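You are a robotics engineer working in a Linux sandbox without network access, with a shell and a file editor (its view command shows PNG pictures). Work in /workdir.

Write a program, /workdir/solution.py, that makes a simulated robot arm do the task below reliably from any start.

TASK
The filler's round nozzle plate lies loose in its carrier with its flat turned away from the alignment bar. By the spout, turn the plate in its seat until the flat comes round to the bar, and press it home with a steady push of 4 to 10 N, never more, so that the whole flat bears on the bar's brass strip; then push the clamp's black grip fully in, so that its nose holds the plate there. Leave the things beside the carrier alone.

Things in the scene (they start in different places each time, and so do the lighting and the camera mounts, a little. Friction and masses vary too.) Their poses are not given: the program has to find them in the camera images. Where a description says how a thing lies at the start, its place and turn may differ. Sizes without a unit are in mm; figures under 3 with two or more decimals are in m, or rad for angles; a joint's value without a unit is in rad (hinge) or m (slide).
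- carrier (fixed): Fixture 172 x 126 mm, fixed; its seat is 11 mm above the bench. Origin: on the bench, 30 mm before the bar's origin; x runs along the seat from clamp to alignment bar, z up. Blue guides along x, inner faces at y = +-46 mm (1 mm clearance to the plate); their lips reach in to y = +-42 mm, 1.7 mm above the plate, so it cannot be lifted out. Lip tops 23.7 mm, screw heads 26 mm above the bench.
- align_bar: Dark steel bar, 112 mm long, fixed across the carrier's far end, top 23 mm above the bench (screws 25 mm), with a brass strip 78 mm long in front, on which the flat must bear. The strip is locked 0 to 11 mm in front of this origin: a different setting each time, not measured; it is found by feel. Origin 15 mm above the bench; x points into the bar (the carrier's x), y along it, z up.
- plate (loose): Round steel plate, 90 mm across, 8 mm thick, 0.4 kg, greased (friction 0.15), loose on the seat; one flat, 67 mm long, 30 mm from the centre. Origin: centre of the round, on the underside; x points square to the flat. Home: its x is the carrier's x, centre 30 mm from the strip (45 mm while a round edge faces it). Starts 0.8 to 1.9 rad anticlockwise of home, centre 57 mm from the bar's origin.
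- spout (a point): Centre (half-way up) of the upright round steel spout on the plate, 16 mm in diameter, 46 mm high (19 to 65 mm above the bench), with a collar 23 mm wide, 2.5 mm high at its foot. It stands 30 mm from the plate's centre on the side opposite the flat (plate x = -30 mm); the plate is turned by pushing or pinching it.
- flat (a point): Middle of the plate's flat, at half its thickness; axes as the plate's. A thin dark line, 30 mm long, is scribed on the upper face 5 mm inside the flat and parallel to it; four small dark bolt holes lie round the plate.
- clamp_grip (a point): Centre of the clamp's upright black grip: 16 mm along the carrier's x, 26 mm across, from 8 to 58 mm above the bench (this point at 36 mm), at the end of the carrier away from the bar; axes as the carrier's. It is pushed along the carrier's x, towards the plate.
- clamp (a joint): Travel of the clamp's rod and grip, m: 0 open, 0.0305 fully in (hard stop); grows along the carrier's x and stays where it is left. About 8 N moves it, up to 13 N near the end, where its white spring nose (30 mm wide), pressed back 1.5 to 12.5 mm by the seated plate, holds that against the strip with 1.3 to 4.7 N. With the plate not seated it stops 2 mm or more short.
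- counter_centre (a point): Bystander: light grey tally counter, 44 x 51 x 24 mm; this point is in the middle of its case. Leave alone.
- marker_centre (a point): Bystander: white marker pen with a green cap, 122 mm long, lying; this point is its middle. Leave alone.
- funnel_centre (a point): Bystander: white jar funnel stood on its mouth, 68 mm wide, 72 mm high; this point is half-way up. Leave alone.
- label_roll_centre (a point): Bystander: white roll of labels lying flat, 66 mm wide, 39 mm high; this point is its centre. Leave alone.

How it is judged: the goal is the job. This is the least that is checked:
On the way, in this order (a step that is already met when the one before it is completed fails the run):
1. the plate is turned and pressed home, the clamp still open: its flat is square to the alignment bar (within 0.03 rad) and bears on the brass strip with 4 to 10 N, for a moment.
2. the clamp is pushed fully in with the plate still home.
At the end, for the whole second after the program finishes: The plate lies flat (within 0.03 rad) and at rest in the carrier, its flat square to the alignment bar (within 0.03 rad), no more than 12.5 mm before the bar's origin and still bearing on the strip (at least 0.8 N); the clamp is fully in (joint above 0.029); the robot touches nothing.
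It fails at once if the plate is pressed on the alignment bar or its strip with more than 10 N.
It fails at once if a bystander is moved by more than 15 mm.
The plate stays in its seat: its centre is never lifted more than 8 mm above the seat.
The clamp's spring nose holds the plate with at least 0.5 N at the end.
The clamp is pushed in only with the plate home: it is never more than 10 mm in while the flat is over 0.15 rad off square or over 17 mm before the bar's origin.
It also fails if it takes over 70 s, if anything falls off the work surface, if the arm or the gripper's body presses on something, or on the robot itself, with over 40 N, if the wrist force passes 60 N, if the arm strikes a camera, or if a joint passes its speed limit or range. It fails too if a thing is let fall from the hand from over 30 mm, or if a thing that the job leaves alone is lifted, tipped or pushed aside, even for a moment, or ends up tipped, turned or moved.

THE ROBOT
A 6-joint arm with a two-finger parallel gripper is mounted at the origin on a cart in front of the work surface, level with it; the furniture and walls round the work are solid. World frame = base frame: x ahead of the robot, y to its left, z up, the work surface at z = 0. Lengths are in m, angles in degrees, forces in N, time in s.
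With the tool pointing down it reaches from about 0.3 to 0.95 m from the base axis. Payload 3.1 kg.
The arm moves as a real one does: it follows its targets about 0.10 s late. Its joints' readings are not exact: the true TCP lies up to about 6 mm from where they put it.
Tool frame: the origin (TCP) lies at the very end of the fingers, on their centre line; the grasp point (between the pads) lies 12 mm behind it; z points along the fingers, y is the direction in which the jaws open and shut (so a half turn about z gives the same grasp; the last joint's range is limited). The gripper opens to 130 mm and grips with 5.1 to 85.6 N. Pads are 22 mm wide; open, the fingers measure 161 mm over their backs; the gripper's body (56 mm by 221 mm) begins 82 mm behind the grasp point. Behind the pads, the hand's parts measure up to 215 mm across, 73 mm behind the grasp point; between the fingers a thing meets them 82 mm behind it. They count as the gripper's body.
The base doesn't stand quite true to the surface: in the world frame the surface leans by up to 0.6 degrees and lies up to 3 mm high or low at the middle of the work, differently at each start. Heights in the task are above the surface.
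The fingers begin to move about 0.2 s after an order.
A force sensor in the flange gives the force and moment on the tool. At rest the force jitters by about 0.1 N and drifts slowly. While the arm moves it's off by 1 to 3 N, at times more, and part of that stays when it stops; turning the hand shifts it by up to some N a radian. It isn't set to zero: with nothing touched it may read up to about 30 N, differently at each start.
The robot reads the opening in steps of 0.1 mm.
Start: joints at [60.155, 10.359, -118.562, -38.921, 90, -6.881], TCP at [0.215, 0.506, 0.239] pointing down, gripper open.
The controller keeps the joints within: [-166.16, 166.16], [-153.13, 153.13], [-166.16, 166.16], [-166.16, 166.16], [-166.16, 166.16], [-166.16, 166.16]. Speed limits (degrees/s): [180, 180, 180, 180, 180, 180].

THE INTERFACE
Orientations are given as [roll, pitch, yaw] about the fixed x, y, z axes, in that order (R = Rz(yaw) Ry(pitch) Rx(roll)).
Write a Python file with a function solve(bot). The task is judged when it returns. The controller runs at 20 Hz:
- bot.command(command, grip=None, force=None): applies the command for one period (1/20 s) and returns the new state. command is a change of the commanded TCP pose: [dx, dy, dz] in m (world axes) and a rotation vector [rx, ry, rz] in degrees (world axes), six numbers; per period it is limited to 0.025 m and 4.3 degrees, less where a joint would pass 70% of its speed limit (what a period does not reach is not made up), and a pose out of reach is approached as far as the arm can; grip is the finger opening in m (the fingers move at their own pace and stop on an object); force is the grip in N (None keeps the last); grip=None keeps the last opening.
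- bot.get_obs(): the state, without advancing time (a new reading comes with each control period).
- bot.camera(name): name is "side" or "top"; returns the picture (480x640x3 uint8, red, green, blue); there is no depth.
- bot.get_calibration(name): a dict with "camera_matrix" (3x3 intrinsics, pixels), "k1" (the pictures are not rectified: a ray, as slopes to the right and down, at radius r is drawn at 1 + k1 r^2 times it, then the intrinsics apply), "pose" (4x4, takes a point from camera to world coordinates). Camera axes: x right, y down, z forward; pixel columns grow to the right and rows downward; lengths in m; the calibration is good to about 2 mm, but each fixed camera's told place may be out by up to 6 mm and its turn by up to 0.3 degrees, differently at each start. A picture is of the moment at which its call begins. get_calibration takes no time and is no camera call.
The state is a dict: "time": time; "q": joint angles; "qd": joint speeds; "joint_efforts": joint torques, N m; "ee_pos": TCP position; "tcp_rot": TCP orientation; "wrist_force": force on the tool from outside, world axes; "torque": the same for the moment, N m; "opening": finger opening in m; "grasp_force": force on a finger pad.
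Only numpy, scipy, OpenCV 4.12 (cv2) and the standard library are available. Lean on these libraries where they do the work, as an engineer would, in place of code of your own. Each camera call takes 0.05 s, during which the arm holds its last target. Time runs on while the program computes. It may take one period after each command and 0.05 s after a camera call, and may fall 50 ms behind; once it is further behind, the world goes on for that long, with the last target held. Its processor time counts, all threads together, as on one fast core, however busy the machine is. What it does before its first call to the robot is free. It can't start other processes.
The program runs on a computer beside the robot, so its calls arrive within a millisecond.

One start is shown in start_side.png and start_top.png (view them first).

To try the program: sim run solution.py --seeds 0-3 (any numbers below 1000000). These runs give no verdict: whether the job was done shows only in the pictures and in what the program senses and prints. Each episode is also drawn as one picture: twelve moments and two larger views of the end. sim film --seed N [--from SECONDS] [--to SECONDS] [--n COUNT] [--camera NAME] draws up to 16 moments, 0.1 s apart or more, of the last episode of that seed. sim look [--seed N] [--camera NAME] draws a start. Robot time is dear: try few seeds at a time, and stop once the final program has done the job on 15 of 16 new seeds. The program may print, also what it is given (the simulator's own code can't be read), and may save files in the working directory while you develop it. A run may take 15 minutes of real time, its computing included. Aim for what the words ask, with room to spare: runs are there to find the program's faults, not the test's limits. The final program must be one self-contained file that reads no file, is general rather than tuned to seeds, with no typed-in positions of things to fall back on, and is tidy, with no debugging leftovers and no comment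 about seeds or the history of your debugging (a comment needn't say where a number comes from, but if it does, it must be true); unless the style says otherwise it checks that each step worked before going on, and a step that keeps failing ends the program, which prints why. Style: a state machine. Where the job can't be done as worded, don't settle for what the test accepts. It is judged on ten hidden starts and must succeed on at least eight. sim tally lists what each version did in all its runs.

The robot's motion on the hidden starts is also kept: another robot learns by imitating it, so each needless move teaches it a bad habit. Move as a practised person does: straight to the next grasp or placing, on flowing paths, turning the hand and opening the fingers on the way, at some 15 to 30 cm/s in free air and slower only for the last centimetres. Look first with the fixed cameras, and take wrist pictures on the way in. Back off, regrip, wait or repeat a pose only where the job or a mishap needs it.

View /workdir/start_side.png

View /workdir/start_top.png

```bash
cd /workdir; ls -la; sim --help; sim run --help; sim look --help; sim film --help; nproc; python3 -c "import cv2,scipy;print(cv2.__version__,scipy.__version__)"
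```

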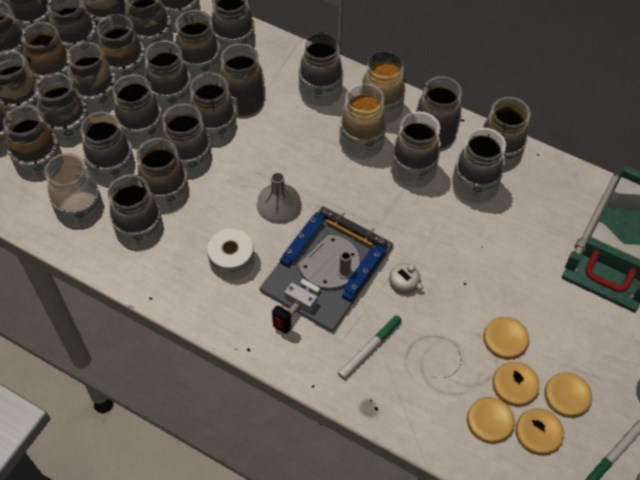

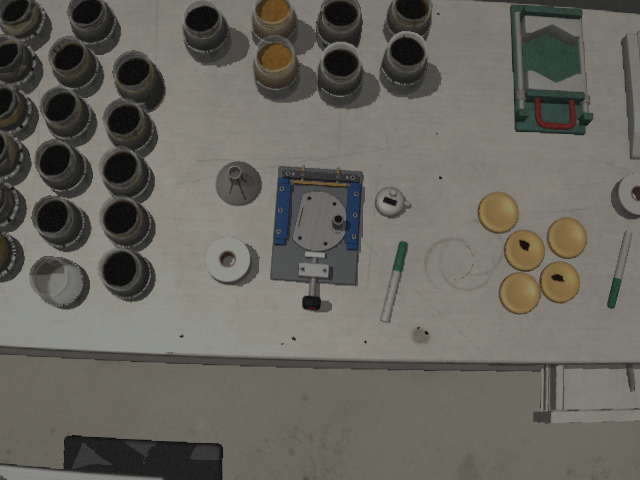

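```text
total 876
drwxr-xr-x  3 agent agent   4096 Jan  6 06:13 .
drwxr-xr-x 23 root  root    4096 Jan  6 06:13 ..
drwxr-xr-x  2 agent agent   4096 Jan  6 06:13 pics
-rw-r--r--  1 agent agent 426999 Jan  1  1970 start_side.png
-rw-r--r--  1 agent agent 453730 Jan  1  1970 start_top.png
usage: sim [-h] {run,look,film,tally} ...

positional arguments:
  {run,look,film,tally}

options:
  -h, --help            show this help message and exit
usage: sim run [-h] [--seeds SEEDS] [--film] program

positional arguments:
  program

options:
  -h, --help     show this help message and exit
  --seeds SEEDS
  --film
usage: sim look [-h] [--seed SEED] [--camera CAMERA]

options:
  -h, --help       show this help message and exit
  --seed SEED
  --camera CAMERA
usage: sim film [-h] [--seed SEED] [--from START] [--to STOP] [--n N]
                [--camera CAMERA]

options:
  -h, --help       show this help message and exit
  --seed SEED
  --from START
  --to STOP
  --n N
  --camera CAMERA
4
4.12.0 1.16.1
```

```bash
cd /workdir; mkdir -p data; cat > cap.py <<'E'
import numpy as np, pickle, os, time
def solve(bot):
    d={}
    for n in("top","side"):
        d[n]=bot.camera(n); d[n+"_cal"]=bot.get_calibration(n)
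    d['top2']=bot.camera('top')
    d['obs']=bot.get_obs()
    k=int(abs(d['top_cal']['pose'][0][3])*1e7)
    pickle.dump(d,open(f"/workdir/data/c{k}.pkl","wb"))
    print(k); print(d['top_cal'],d['side_cal'],d['obs'])
E
sim run cap.py --seeds 0-1; ls data pics; sim look --seed 2 --camera top
```

```text
seed 0: ran (1.56 s, 0.11 s of it while the program computed)
  peaks (forces smoothed over 0.04 s; joint_speed as a share of its limit): {'wrist_N': 0.02, 'joint_speed': 0.0}
  printed:
    2741585
    {'camera_matrix': array([[923.01553046,   0.        , 313.54002297],
           [  0.        , 923.01553046, 237.15308285],
           [  0.        ,   0.        ,   1.        ]]), 'k1': -0.3381177827741078, 'pose': array([[-0.00470741, -0.980127  ,  0.19831516,  0.2741586 ],
           [-0.99997851,  0.00551863,  0.00353807, -0.34989   ],
           [-0.00456218, -0.19829424, -0.98013192,  1.34870933],
           [ 0.        ,  0.        ,  0.        ,  1.        ]])} {'camera_matrix': array([[930.34195038,   0.        , 321.04844984],
           [  0.        , 930.34195038, 248.36115543],
           [  0.        ,   0.        ,   1.        ]]), 'k1': -0.007009832457380862, 'pose': array([[ 0.47762765, -0.75166224,  0.4548359 , -0.08329737],
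           [-0.87835663, -0.39733995,  0.26572656, -0.72230512],
           [-0.01901215, -0.52642648, -0.85000806,  1.17584284],
           [ 0.        ,  0.        ,  0.        ,  1.        ]])} {'time': 0.2583, 'q': array([  60.18186749,   10.35929718, -118.56352645,  -38.77705517,
             90.00504899,   -6.88013658]), 'qd': array([-0.00413771,  0.0021299 ,  0.01384936,  0.02722532, -0.01766611,
            0.01256869]), 'joint_efforts': array([  0.05663342, -26.5688603 ,  18.55843202,  -4.48536102,
             0.14995166,  -0.04359729]), 'ee_pos': array([0.21399565, 0.50599628, 0.2380149 ]), 'tcp_rot': array([-1.79977525e+02,  1.44113934e-01,  6.70620259e+01]), 'wrist_force': array([  4.98279598,   9.80138054, -15.98238393]), 'torque': array([ 0.22692621, -0.30049873, -0.10045474]), 'grasp_force': 0.0, 'opening': 0.13035}
seed 1: ran (1.52 s, 0.07 s of it while the program computed)
  peaks (forces smoothed over 0.04 s; joint_speed as a share of its limit): {'wrist_N': 0.02, 'joint_speed': 0.0}
  printed:
    2848162
    {'camera_matrix': array([[923.01553046,   0.        , 313.54002297],
           [  0.        , 923.01553046, 237.15308285],
           [  0.        ,   0.        ,   1.        ]]), 'k1': -0.3381177827741078, 'pose': array([[-0.01899727, -0.98590073,  0.16624937,  0.28481622],
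           [-0.99981102,  0.01804624, -0.00722936, -0.35233896],
           [ 0.00412726, -0.16635529, -0.98605724,  1.34332253],
           [ 0.        ,  0.        ,  0.        ,  1.        ]])} {'camera_matrix': array([[930.34195038,   0.        , 321.04844984],
           [  0.        , 930.34195038, 248.36115543],
           [  0.        ,   0.        ,   1.        ]]), 'k1': -0.007009832457380862, 'pose': array([[ 0.4836306 , -0.7632356 ,  0.42845404, -0.0559712 ],
           [-0.87523422, -0.41714608,  0.24485547, -0.7101054 ],
           [-0.00815449, -0.49341724, -0.86975452,  1.20316523],
           [ 0.        ,  0.        ,  0.        ,  1.        ]])} {'time': 0.2167, 'q': array([  60.24046175,   10.35911451, -118.80200199,  -38.78175887,
             90.08667019,   -6.87977066]), 'qd': array([-0.02194041,  0.04561543, -0.01972815,  0.00310729, -0.0245236 ,
           -0.03903343]), 'joint_efforts': array([-2.15362590e-01, -2.63314938e+01,  1.48120728e+01, -4.53824671e+00,
            1.91132125e-01, -2.21463881e-03]), 'ee_pos': array([0.21222398, 0.50472362, 0.23611758]), 'tcp_rot': array([-179.86851146,    0.36624421,   67.12036573]), 'wrist_force': array([ 1.40673223, -9.16274792, -3.85218239]), 'torque': array([-0.09304561,  0.0347985 , -0.1074528 ]), 'grasp_force': 0.0, 'opening': 0.13035}
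2 run
data:
c2741585.pkl
c2848162.pkl

pics:
picture: /workdir/pics/look_1.png
```

```bash
cd /workdir; sed -i 's/; print(d\[.*//' cap.py; sim run cap.py --seeds 2-11 | grep -v peaks | tr '\n' ' '; cat > rect.py <<'E'
import numpy as np,cv2,pickle,glob
def proj(c,P):
    T=c['pose'];p=(P-T[:3,3])@T[:3,:3];s=p[...,:2]/p[...,2:];s=s*(1+c['k1']*(s**2).sum(-1,keepdims=True));K=c['camera_matrix']
    return s*[K[0,0],K[1,1]]+K[:2,2]
if __name__=="__main__":
  import os
  fs=sorted(glob.glob('data/c*.pkl'),key=os.path.getmtime)
  out=[]
  for f in fs:
    d=pickle.load(open(f,'rb'))
    X,Y=np.meshgrid(np.arange(.75,.35,-.001),np.arange(-.15,-.55,-.001),indexing='ij')
    uv=proj(d['top_cal'],np.dstack([X,Y,X*0+.02])).astype('f4')
    out.append(cv2.remap(d['top'],uv[...,0],uv[...,1],cv2.INTER_CUBIC)[...,::-1])
  cv2.imwrite('a.png',np.vstack([np.hstack(out[i:i+4]) for i in(0,4,8)]))
  d=pickle.load(open(fs[0],'rb'))
  print(fs, np.std(d['top']*1.-d['top2']))
E
python3 rect.py
python3 -c "
import cv2
a=cv2.imread('start_top.png')[150:320,240:390];b=cv2.imread('start_side.png')[185:355,250:400]
cv2.imwrite('b.png',cv2.resize(cv2.hconcat([a,b]),None,fx=6,fy=6,interpolation=cv2.INTER_CUBIC))"
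```

View /workdir/a.png

View /workdir/b.png

```text
seed 2: ran (1.5 s, 0.05 s of it while the program computed)   printed:     2575632 seed 3: ran (1.45 s)   printed:     2616956 seed 4: ran (1.45 s)   printed:     2837622 seed 5: ran (1.45 s)   printed:     2505658 seed 6: ran (1.45 s)   printed:     2678645 seed 7: ran (1.57 s, 0.12 s of it while the program computed)   printed:     2687495 seed 8: ran (1.54 s, 0.09 s of it while the program computed)   printed:     2539160 seed 9: ran (1.5 s, 0.05 s of it while the program computed)   printed:     2570944 seed 10: ran (1.45 s)   printed:     2722600 seed 11: ran (1.45 s)   printed:     2460247 10 run ['data/c2848162.pkl', 'data/c2741585.pkl', 'data/c2575632.pkl', 'data/c2616956.pkl', 'data/c2505658.pkl', 'data/c2837622.pkl', 'data/c2678645.pkl', 'data/c2687495.pkl', 'data/c2539160.pkl', 'data/c2570944.pkl', 'data/c2722600.pkl', 'data/c2460247.pkl'] 2.3050024074963167
```

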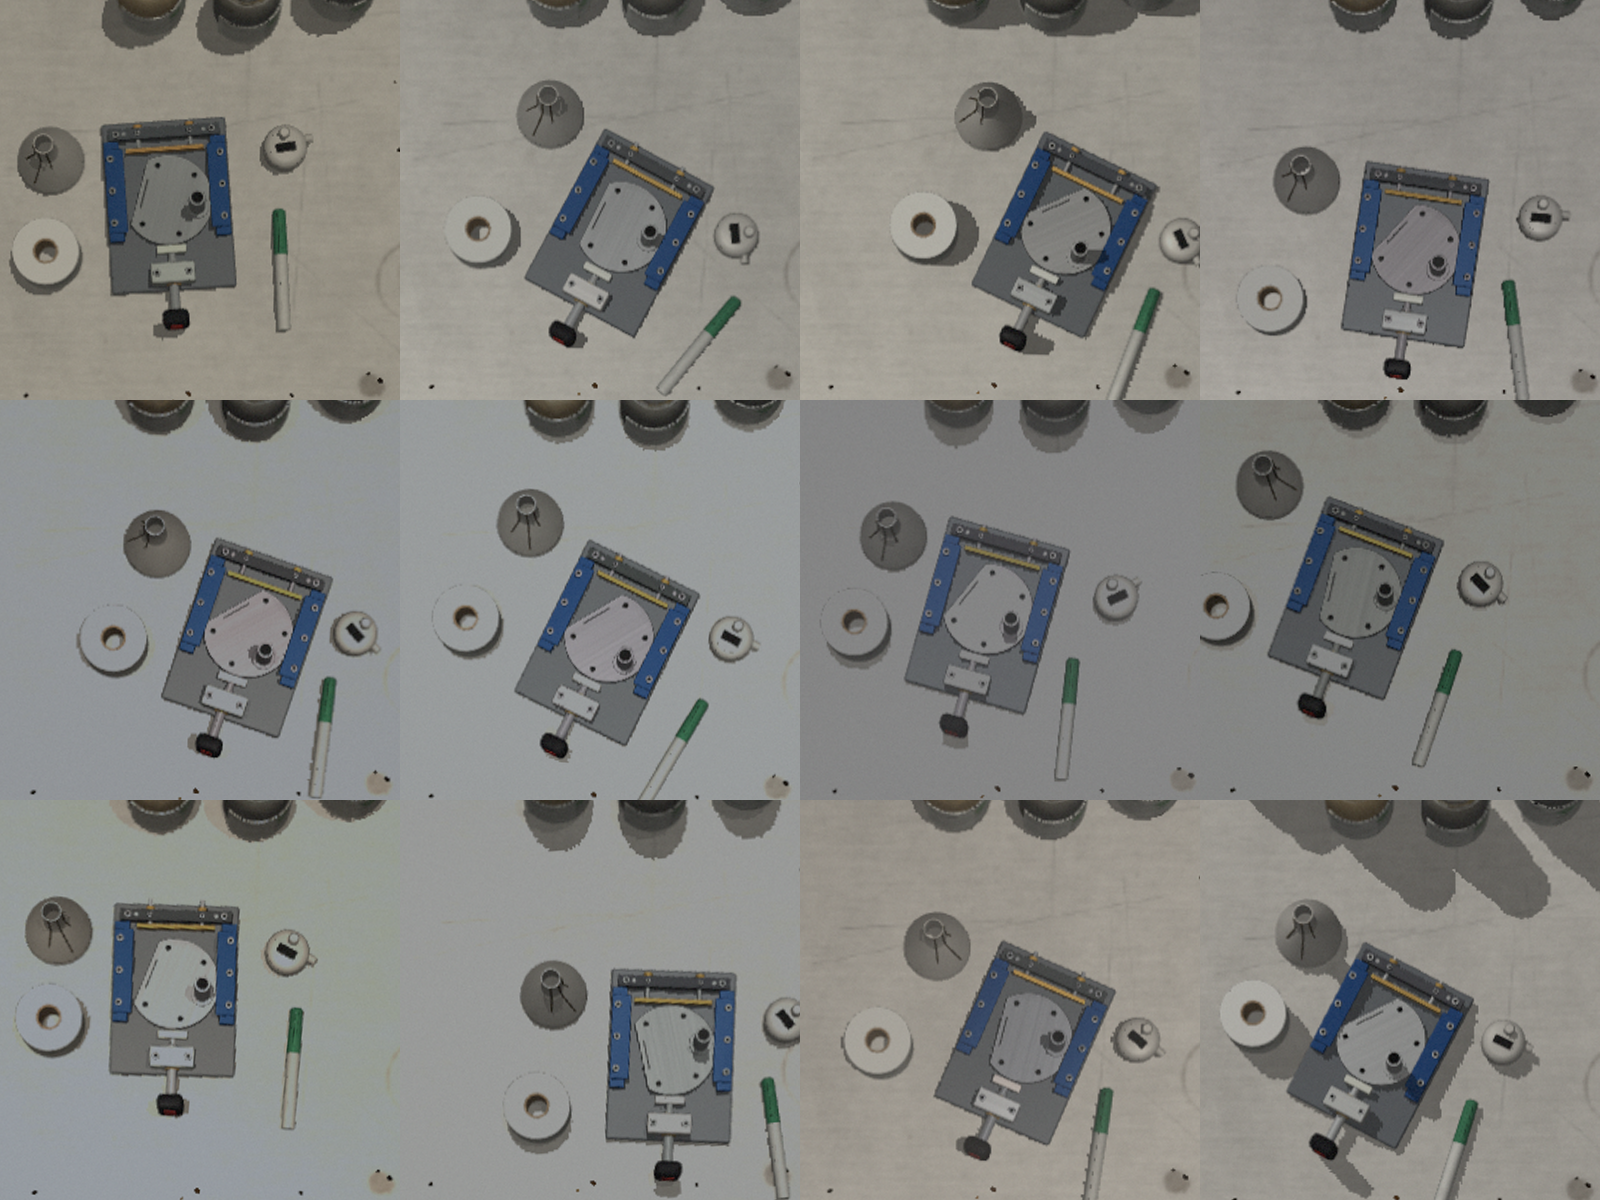

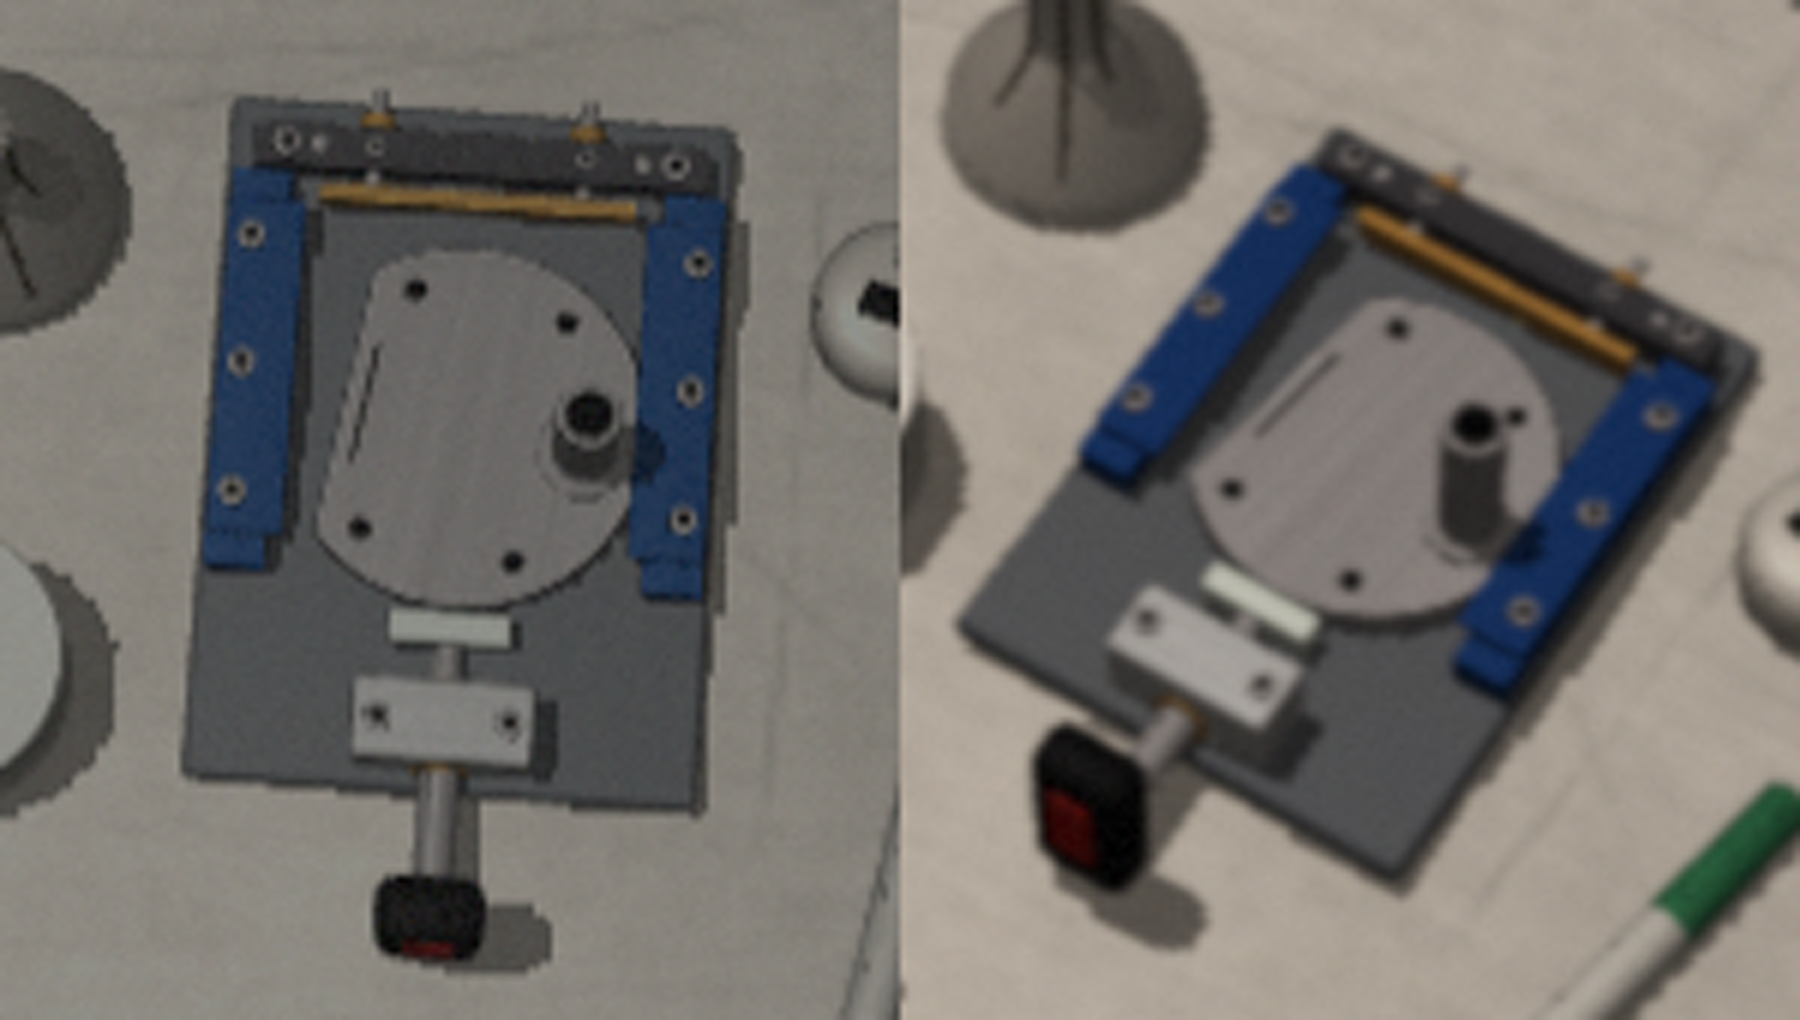

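```bash
cd /workdir; cat > geo.py <<'E'
import numpy as np,cv2,pickle,glob,os
from rect import proj
fs=sorted(glob.glob('data/c*.pkl'),key=os.path.getmtime)
def back(c,uv,z):
    K=c['camera_matrix'];s=(uv-K[:2,2])/K[0,0];r=s.copy()
    for _ in range(12): r=s/(1+c['k1']*(r**2).sum(-1,keepdims=True))
    d=np.c_[r,np.ones(len(r))]@c['pose'][:3,:3].T;o=c['pose'][:3,3]
    return o+d*((z-o[2])/d[:,2:])
acc={'top':[],'side':[]}
for f in fs:
  d=pickle.load(open(f,'rb'))
  for n in acc:
    im=d[n].astype('f4');c=d[n+'_cal']
    b=(im[...,2]-im[...,0])/(im.sum(2)+20)
    m=cv2.morphologyEx((b>.2).astype('u1'),cv2.MORPH_CLOSE,np.ones((5,5)))
    N,l,st,_=cv2.connectedComponentsWithStats(m);o=np.argsort(-st[1:,4])+1
    P=[back(c,np.argwhere(l==k)[:,::-1]*1.,.0237)[:,:2] for k in o[:2]]
    C=[p.mean(0) for p in P];q=np.vstack([p-c_ for p,c_ in zip(P,C)]);ax=np.linalg.svd(q,full_matrices=False)[2][0];ax*=np.sign(ax[0]);ay=np.array([-ax[1],ax[0]]);ce=(C[0]+C[1])/2
    print(n,st[o[:4],4],ce.round(4),np.degrees(np.arctan2(ax[1],ax[0])).round(2),np.linalg.norm(C[0]-C[1]).round(4))
    X,Y=np.meshgrid(np.arange(.09,-.16,-.00025),np.arange(.08,-.08,-.00025),indexing='ij')
    W=ce+X[...,None]*ax+Y[...,None]*ay
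    uv=proj(c,np.dstack([W,X*0+.025])).astype('f4')
    acc[n].append(cv2.remap(im,uv[...,0],uv[...,1],cv2.INTER_CUBIC)[...,::-1])
o=np.hstack([np.mean(acc['top'],0),np.mean(acc['side'],0),acc['top'][0]])*1.5
cv2.imwrite('a.png',o)
E
python3 geo.py
```

View /workdir/a.png

```text
top [799 794] [ 0.5609 -0.317 ] 4.02 0.1032
side [746 613] [ 0.5627 -0.3308] 3.98 0.1029
top [829 795] [ 0.5321 -0.3761] -28.38 0.1036
side [938 683] [ 0.5203 -0.3746] -27.85 0.1035
top [785 780] [ 0.5305 -0.4202] -25.63 0.1037
side [939 687] [ 0.5293 -0.4151] -25.09 0.1042
top [795 790] [ 0.5115 -0.3668] -8.49 0.1032
side [830 663] [ 0.5106 -0.3675] -8.16 0.103
top [779 776] [ 0.5281 -0.4016] -19.15 0.1029
side [847 688] [ 0.528  -0.4013] -18.58 0.104
top [842 804] [ 0.5224 -0.3632] -26.24 0.103
side [744 553] [ 0.5241 -0.3657] -25.93 0.1024
top [312  95  43  37] [ 0.5518 -0.3402] -15.17 0.1018
side [839 644] [ 0.5553 -0.3361] -15.72 0.1039
top [832 783] [ 0.5676 -0.3104] -20.69 0.1036
side [737 597] [ 0.5606 -0.307 ] -19.89 0.1033
top [771 752] [ 0.5768 -0.3242] -1.51 0.1034
side [514 465] [ 0.5741 -0.332 ] -1.9 0.1019
top [789 733] [ 0.5102 -0.4212] -1.99 0.103
side [762 613] [ 0.4963 -0.4182] -1.66 0.1023
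top [244 119  41  26] [ 0.5421 -0.3899] -27.17 0.1004
Traceback (most recent call last):
  File "/workdir/geo.py", line 18, in <module>
    C=[p.mean(0) for p in P];q=np.vstack([p-c_ for p,c_ in zip(P,C)]);ax=np.linalg.svd(q,full_matrices=False)[2][0];ax*=np.sign(ax[0]);ay=np.array([-ax[1],ax[0]]);ce=(C[0]+C[1])/2
                                                                                                                                                                            ~^^^
IndexError: list index out of range
```

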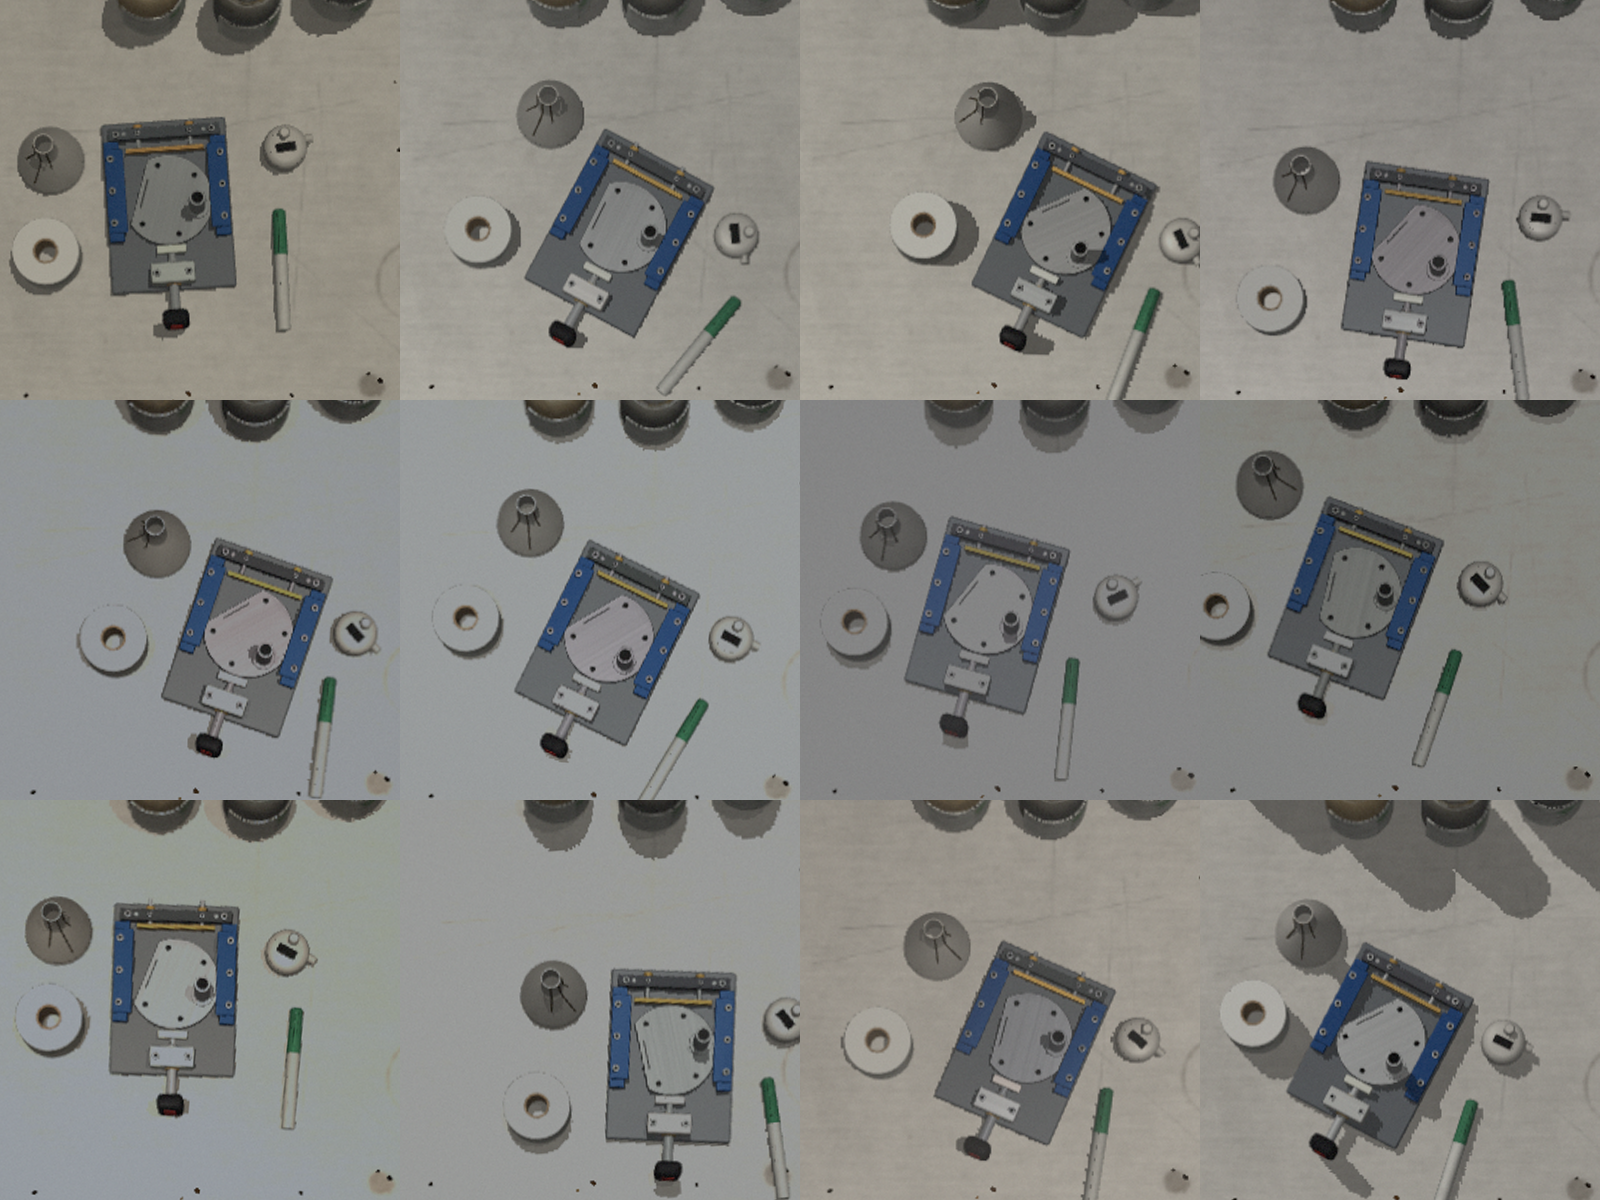

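```bash
cd /workdir; python3 - <<'E'
s=open('geo.py').read()
s=s.replace("b=(im[...,2]-im[...,0])/(im.sum(2)+20)","w=im/np.median(im[120:360,160:480].reshape(-1,3),0);b=cv2.GaussianBlur((w[...,2]-w[...,0])/(w.sum(2)+.3),(0,0),.7);th=.5*np.sort(b.ravel())[-500];print(round(th,3),end=' ')").replace("b>.2","b>th")
open('geo.py','w').write(s)
E
python3 geo.py
```

View /workdir/a.png

```text
0.138 top [839 837] [ 0.5608 -0.3171] 3.97 0.1032
0.188 side [778 636] [ 0.5626 -0.3308] 3.95 0.1029
0.129 top [875 841] [ 0.532 -0.376] -28.33 0.1037
0.185 side [948 699] [ 0.5204 -0.3746] -27.88 0.1037
0.141 top [822 809] [ 0.5306 -0.4202] -25.64 0.1035
0.182 side [933 694] [ 0.5293 -0.415 ] -25.09 0.1042
0.113 top [837 837] [ 0.5121 -0.3669] -8.52 0.1032
0.185 side [846 672] [ 0.5105 -0.3674] -8.22 0.103
0.108 top [795 788] [ 0.528  -0.4016] -19.12 0.1029
0.184 side [885 692] [ 0.5276 -0.4011] -18.61 0.104
0.122 top [855 834] [ 0.5224 -0.3633] -26.27 0.103
0.14 side [821 658] [ 0.5241 -0.3656] -25.87 0.1031
0.088 top [807 784] [ 0.5511 -0.3405] -15.62 0.1037
0.182 side [836 643] [ 0.5551 -0.3359] -15.68 0.1039
0.123 top [867 812] [ 0.5676 -0.3104] -20.76 0.1035
0.152 side [799 650] [ 0.5611 -0.3071] -19.91 0.1035
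0.113 top [793 785] [ 0.5767 -0.3242] -1.67 0.1034
0.123 side [757 635] [ 0.5746 -0.3322] -1.68 0.1028
0.105 top [822 816] [ 0.5104 -0.4213] -2.06 0.1033
0.131 side [863 713] [ 0.4958 -0.4182] -1.8 0.1025
0.099 top [828 814] [ 0.5225 -0.3809] -23.68 0.1033
0.103 side [963 674  59] [ 0.52   -0.3756] -23.56 0.1041
0.145 top [879 814] [ 0.5194 -0.3362] -27.59 0.1028
0.113 side [838 677] [ 0.5314 -0.3329] -26.74 0.1036
[ WARN:0@5.567] global loadsave.cpp:1063 imwrite_ Unsupported depth image for selected encoder is fallbacked to CV_8U.
```

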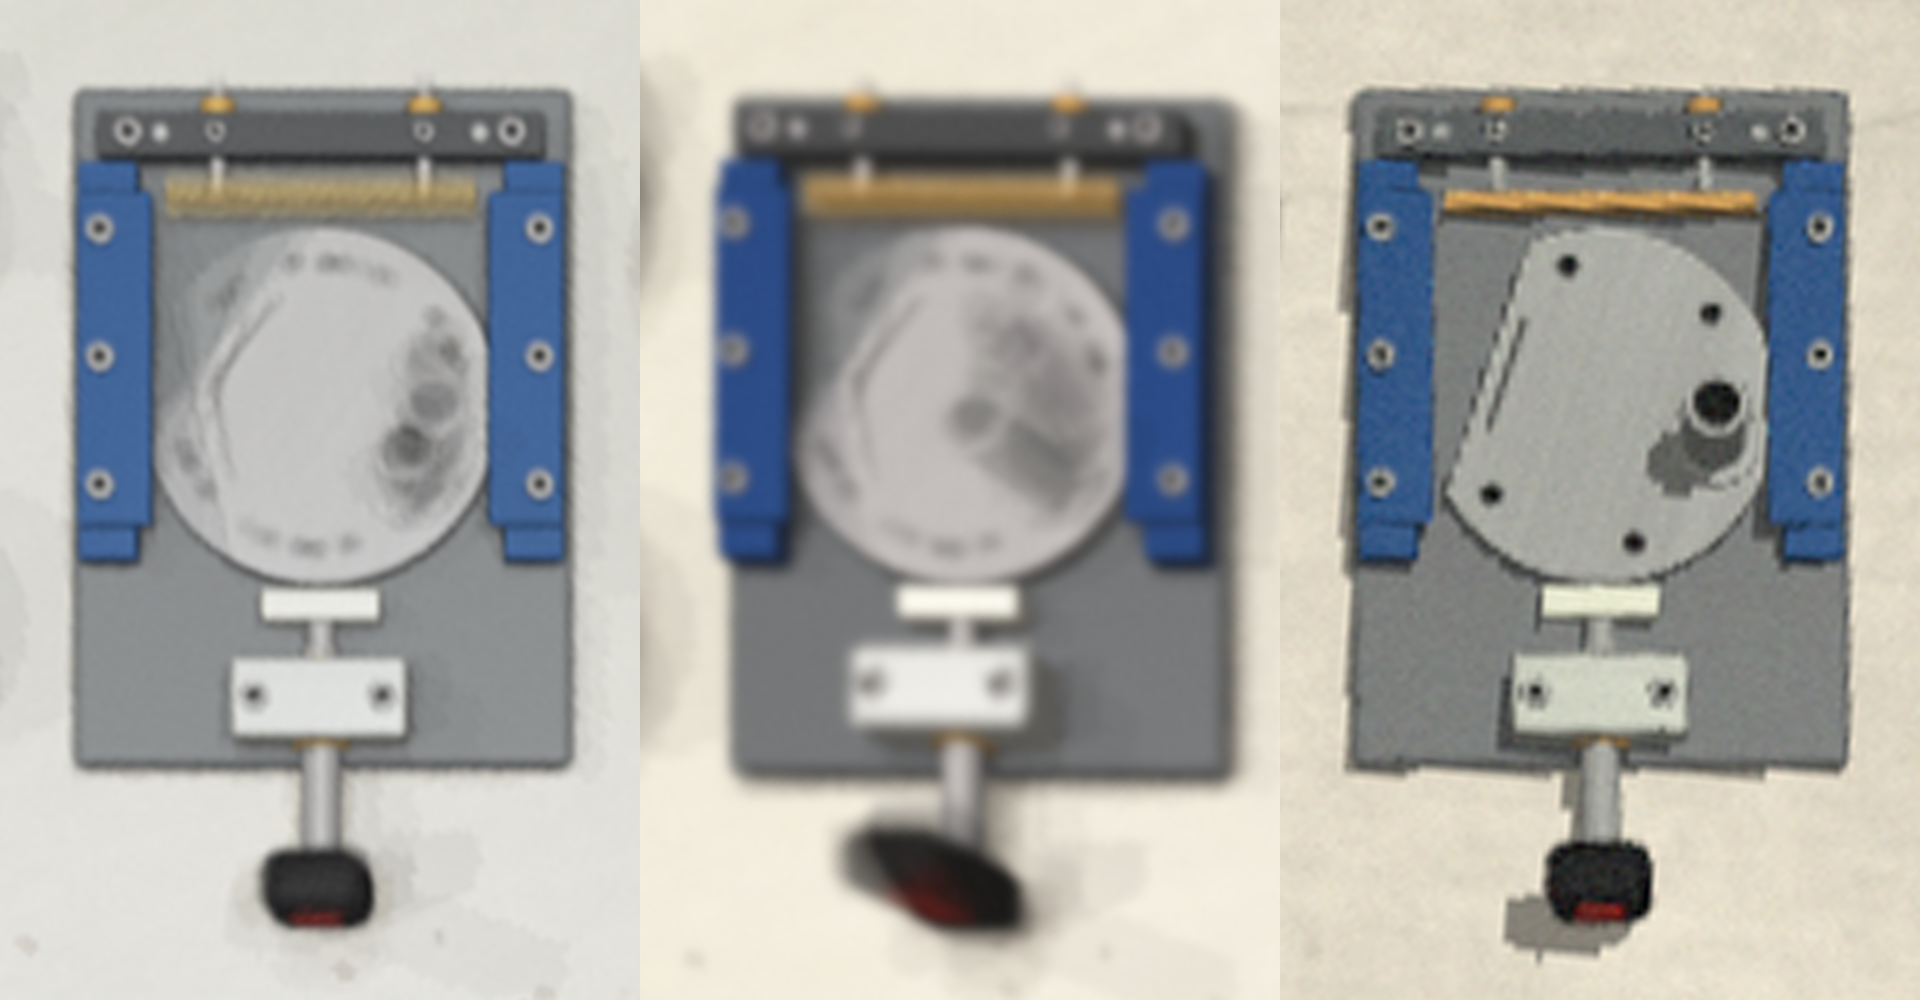

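```bash
cd /workdir; cat > vis.py <<'E'
import cv2
import numpy as np
from scipy.ndimage import map_coordinates
from scipy.optimize import least_squares, minimize
from scipy.spatial.transform import Rotation

cv2.setNumThreads(1)
MM = 1e-3

GUIDES_X = -17.5 * MM
GUIDE_SCREWS = MM * np.array([[x, y, 26] for x in (16, -16, -48) for y in (55, -55)])
PLATE_START = MM * np.array([-27.0, 0.0])
BOLT_HOLES = MM * np.array([[x, y, 19] for x in (19, -19) for y in (30.3, -30.3)])
SPOUT_TOP = MM * np.array([-30.0, 0.0, 65.0])


class Failure(Exception):
    """A step did not work; the message says why."""


def unit(angle):
    return np.array([np.cos(angle), np.sin(angle)])


def place(pose, points):
    """Takes points (..., 3) from a frame with planar pose (x, y, yaw) to its parent."""
    x, y, yaw = pose
    c, s = np.cos(yaw), np.sin(yaw)
    return np.asarray(points) @ np.array([[c, s, 0], [-s, c, 0], [0, 0, 1]]) + [x, y, 0]


class View:
    """One picture with its calibration."""

    def __init__(self, image, calibration):
        self.rgb = image.astype(np.float32)
        self.grey = self.rgb.mean(axis=2)
        self.matrix = np.asarray(calibration["camera_matrix"])
        self.k1 = calibration["k1"]
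        pose = np.asarray(calibration["pose"])
        self.axes, self.origin = pose[:3, :3], pose[:3, 3]

    def project(self, points):
        local = (points - self.origin) @ self.axes
        slopes = local[..., :2] / local[..., 2:]
        slopes = slopes * (1 + self.k1 * (slopes ** 2).sum(-1, keepdims=True))
        return slopes * np.diag(self.matrix)[:2] + self.matrix[:2, 2]

    def on_level(self, pixels, height):
        slopes = cv2.undistortPoints(np.reshape(pixels, (-1, 1, 2)).astype(float), self.matrix,
                                     np.array([self.k1, 0, 0, 0]))[:, 0]
        rays = np.c_[slopes, np.ones(len(slopes))] @ self.axes.T
        return self.origin + rays * (height - self.origin[2]) / rays[:, 2:]

    def sample(self, image, points, order=1):
        pixels = self.project(points)
        return map_coordinates(image, [pixels[..., 1], pixels[..., 0]], order=order, mode="nearest", prefilter=False)

    def spots(self, image, inner, outer):
        return cv2.GaussianBlur(image, (0, 0), inner) - cv2.GaussianBlur(image, (0, 0), outer)


def climb(score, start, steps):
    """The nearest maximum of score(x), and its value."""
    steps = np.asarray(steps)
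    simplex = np.vstack([np.zeros(len(steps)), np.eye(len(steps))])
    best = minimize(lambda u: -score(start + u * steps), simplex[0], method="Nelder-Mead",
                    options={"initial_simplex": simplex, "xatol": 0.03, "fatol": np.inf})
    return start + best.x * steps, -best.fun


def find_carrier(view):
    balanced = view.rgb / np.median(view.rgb[::8, ::8].reshape(-1, 3), axis=0)
    red, green, blue = cv2.split(balanced)
    blueness = cv2.GaussianBlur((blue - np.maximum(red, green)) / (red + green + blue + 0.3), (0, 0), 0.7)
    level = np.partition(blueness.ravel(), -500)[-500]
    mask = cv2.morphologyEx(np.uint8(blueness > level / 2), cv2.MORPH_CLOSE, np.ones((5, 5)))
    _, labels, stats, _ = cv2.connectedComponentsWithStats(mask)
    large = [k for k in 1 + np.argsort(-stats[1:, 4])[:4] if stats[k, 4] > 300]
    blobs = [view.on_level(np.argwhere(labels == k)[:, ::-1], 23.7 * MM)[:, :2] for k in large]
    pairs = [(a, b) for i, a in enumerate(blobs) for b in blobs[:i]
             if abs(np.linalg.norm(a.mean(0) - b.mean(0)) - 103 * MM) < 8 * MM]
    if not pairs:
        raise Failure("the carrier's blue guides are not in view")
    a, b = pairs[0]
    along = np.linalg.svd(np.vstack([a - a.mean(0), b - b.mean(0)]), full_matrices=False)[2][0]
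    middle = (a.mean(0) + b.mean(0)) / 2
    poses = [np.array([*(middle - GUIDES_X * d), np.arctan2(d[1], d[0])]) for d in (along, -along)]
    strip = MM * np.array([[x, y, 21] for x in range(18, 34) for y in range(-30, 31, 10)])
    pose = max(poses, key=lambda p: view.sample(-blueness, place(p, strip)).mean())
    heads = view.spots(-blueness / level, 1.3, 3.0)
    pose, s = climb(lambda p: view.sample(heads, place(p, GUIDE_SCREWS), 3).mean(), pose, [MM, MM, 0.01])
    ring = MM*2.6*np.array([[*unit(a),0] for a in np.arange(8)*np.pi/4])
    g=view.spots(view.grey,.3,3)
    def f(p):
        c=place(p, GUIDE_SCREWS)
        return view.sample(g,c[:,None]+ring,3).mean()-.5*view.sample(g,c,3).mean()
    pose2,s2=climb(f,pose,[MM/2,MM/2,.005])
    return pose2,s2,pose


def find_plate(view, carrier):
    shade = -np.log(view.grey + 10)
    holes, bore = view.spots(shade, 0.8, 2.2), view.spots(shade, 2.2, 4.0)

    def score(pose, order=3):
        h = view.sample(holes, place(carrier, place(pose, BOLT_HOLES)), order)
        return h.sum() + view.sample(bore, place(carrier, place(pose, SPOUT_TOP[None])), order)[0]
    starts = [np.array([*PLATE_START, a]) for a in np.arange(0.6, 2.1, 0.025)]
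    pose, s = climb(score, max(starts, key=score), [MM, MM, 0.02])
    return pose, s, view.sample(holes, place(carrier, place(pose, BOLT_HOLES)), 3), view.sample(bore, place(carrier, place(pose, SPOUT_TOP[None])), 3)
E
cat > tv.py <<'E'
from vis import *
import glob,os,pickle,time
np.set_printoptions(precision=3,suppress=True,linewidth=200)
for f in sorted(glob.glob('data/c*.pkl'),key=os.path.getmtime):
  d=pickle.load(open(f,'rb'))
  for n in('top','top2','side'):
    t=time.process_time()
    v=View(d[n],d[n.strip('2')+'_cal']);c,s,c0=find_carrier(v);p=find_plate(v,c)
    print(n.ljust(5),c*[1e3,1e3,1],round(s,1),(c0-c)*[1e3,1e3,1],p[0]*[1e3,1e3,1],p[2],p[3],round(time.process_time()-t,3))
E
python3 tv.py
```

```text
top   [ 578.16  -315.887    0.069] 22.1 [-0.181 -0.002  0.   ] [-26.977  -0.19    1.249] [0.648 0.601 0.592 0.572] [0.448] 0.092
top2  [ 578.15  -315.904    0.068] 21.8 [-0.189  0.015 -0.   ] [-26.984  -0.213   1.249] [0.603 0.616 0.625 0.609] [0.443] 0.07
side  [ 582.052 -328.103    0.067] 4.2 [-0.652 -0.268 -0.   ] [-26.865   0.024   1.249] [0.39  0.362 0.402 0.381] [0.556] 0.049
top   [ 547.347 -383.948   -0.494] 23.5 [-0.287 -0.011 -0.   ] [-26.576   0.515   1.601] [0.593 0.6   0.622 0.623] [0.46] 0.075
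top2  [ 547.367 -383.953   -0.495] 23.3 [-0.308 -0.01   0.   ] [-26.651   0.496   1.603] [0.618 0.577 0.601 0.583] [0.435] 0.058
side  [ 537.375 -380.636   -0.492] 8.2 [-0.695 -0.469  0.001] [-26.499   0.643   1.602] [0.395 0.398 0.419 0.404] [0.562] 0.071
top   [ 545.822 -427.399   -0.447] 25.6 [-0.11  -0.029 -0.   ] [-26.604   0.332   0.863] [0.608 0.703 0.678 0.672] [0.532] 0.069
top2  [ 545.834 -427.391   -0.448] 25.2 [-0.127 -0.049 -0.   ] [-26.611   0.33    0.864] [0.629 0.689 0.645 0.692] [0.533] 0.067
side  [ 546.205 -420.865   -0.446] 9.2 [-0.573 -0.302  0.001] [-26.765   0.57    0.862] [0.374 0.413 0.441 0.407] [0.581] 0.063
top   [ 528.508 -369.238   -0.15 ] 16.7 [-0.17  -0.001  0.001] [-27.107  -0.143   0.979] [0.463 0.461 0.457 0.517] [0.328] 0.051
top2  [ 528.533 -369.226   -0.15 ] 16.1 [-0.18  -0.014  0.001] [-27.122  -0.151   0.978] [0.471 0.463 0.454 0.496] [0.328] 0.044
side  [ 529.26  -368.365   -0.151] 5.9 [-0.746 -0.438 -0.001] [-27.289   0.036   0.973] [0.424 0.418 0.455 0.411] [0.56] 0.046
top   [ 544.403 -407.221   -0.335] 21.3 [-0.288  0.069  0.004] [-27.304  -0.204   0.853] [0.576 0.578 0.536 0.581] [0.383] 0.047
top2  [ 544.398 -407.223   -0.336] 21.5 [-0.272  0.094  0.003] [-27.324  -0.211   0.854] [0.558 0.567 0.526 0.603] [0.385] 0.043
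side  [ 545.13  -405.351   -0.33 ] 7.5 [-0.668 -0.357 -0.   ] [-27.293   0.152   0.849] [0.432 0.453 0.445 0.431] [0.599] 0.052
top   [ 537.662 -370.459   -0.456] 26.2 [-0.201  0.086 -0.   ] [-26.823  -0.187   0.99 ] [0.581 0.627 0.614 0.631] [0.422] 0.055
top2  [ 537.66  -370.444   -0.456] 26.2 [-0.237  0.074 -0.   ] [-26.806  -0.179   0.99 ] [0.602 0.632 0.612 0.622] [0.43] 0.058
side  [ 540.931 -371.611   -0.451] 5.2 [-0.618 -0.453  0.002] [-26.862  -0.188   0.992] [0.344 0.34  0.385 0.356] [0.38] 0.068
top   [ 567.541 -344.958   -0.273] 18.3 [-0.261  0.078  0.002] [-26.39    0.255   1.164] [0.367 0.399 0.392 0.384] [0.26] 0.048
top2  [ 567.537 -344.966   -0.273] 18.2 [-0.256  0.092  0.001] [-26.349   0.256   1.164] [0.375 0.405 0.384 0.381] [0.259] 0.05
side  [ 573.492 -338.937   -0.278] 6.2 [-0.619 -0.458 -0.   ] [-26.384   0.378   1.161] [0.387 0.4   0.404 0.394] [0.558] 0.049
top   [ 583.63  -316.103   -0.364] 16.2 [-0.275  0.026 -0.001] [-27.016   0.617   1.704] [0.546 0.494 0.571 0.569] [0.392] 0.069
top2  [ 583.609 -316.089   -0.364] 15.9 [-0.257  0.013 -0.   ] [-26.99    0.593   1.703] [0.503 0.515 0.555 0.523] [0.396] 0.056
side  [ 580.054 -311.999   -0.363] 3.7 [-0.792 -0.653 -0.003] [-27.167   0.63    1.703] [0.4   0.314 0.408 0.324] [0.378] 0.051
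top   [ 593.944 -324.506   -0.029] 27.0 [-0.09  -0.102  0.001] [-26.436  -0.283   1.208] [0.536 0.615 0.594 0.621] [0.43] 0.068
top2  [ 593.925 -324.494   -0.029] 27.6 [-0.115 -0.123  0.001] [-26.428  -0.256   1.208] [0.542 0.599 0.603 0.595] [0.432] 0.069
side  [ 593.433 -331.583   -0.027] 5.9 [-0.565 -0.256  0.   ] [-26.289   0.06    1.208] [0.327 0.327 0.322 0.326] [0.358] 0.064
top   [ 527.556 -422.055   -0.034] 21.2 [-0.15   0.124 -0.001] [-26.763   0.637   1.811] [0.514 0.468 0.478 0.483] [0.294] 0.063
top2  [ 527.567 -422.055   -0.034] 21.1 [-0.169  0.111 -0.001] [-26.81    0.627   1.811] [0.517 0.478 0.467 0.48 ] [0.302] 0.059
side  [ 514.533 -417.328   -0.029] 6.7 [-0.71  -0.621  0.   ] [-26.679   0.296   1.806] [0.37  0.312 0.357 0.077] [0.308] 0.064
top   [ 537.913 -387.452   -0.412] 17.1 [-0.295  0.049 -0.001] [-26.929  -0.466   1.728] [0.402 0.4   0.426 0.426] [0.271] 0.066
top2  [ 537.921 -387.442   -0.412] 17.2 [-0.317  0.022 -0.002] [-26.92   -0.477   1.729] [0.398 0.408 0.416 0.427] [0.269] 0.054
side  [ 536.413 -380.723   -0.409] 4.7 [-0.73  -0.25  -0.002] [-26.814  -0.151   1.724] [0.225 0.294 0.263 0.305] [0.309] 0.066
top   [ 534.52  -343.622   -0.483] 29.0 [-0.197 -0.052  0.001] [-27.106   0.385   0.941] [0.704 0.753 0.735 0.744] [0.594] 0.064
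top2  [ 534.502 -343.63    -0.483] 29.3 [-0.192 -0.038  0.001] [-27.065   0.412   0.94 ] [0.728 0.749 0.687 0.749] [0.587] 0.053
side  [ 547.292 -339.375   -0.48 ] 8.4 [-0.704 -0.416  0.003] [-27.27    0.607   0.946] [0.272 0.315 0.331 0.327] [0.352] 0.047
```

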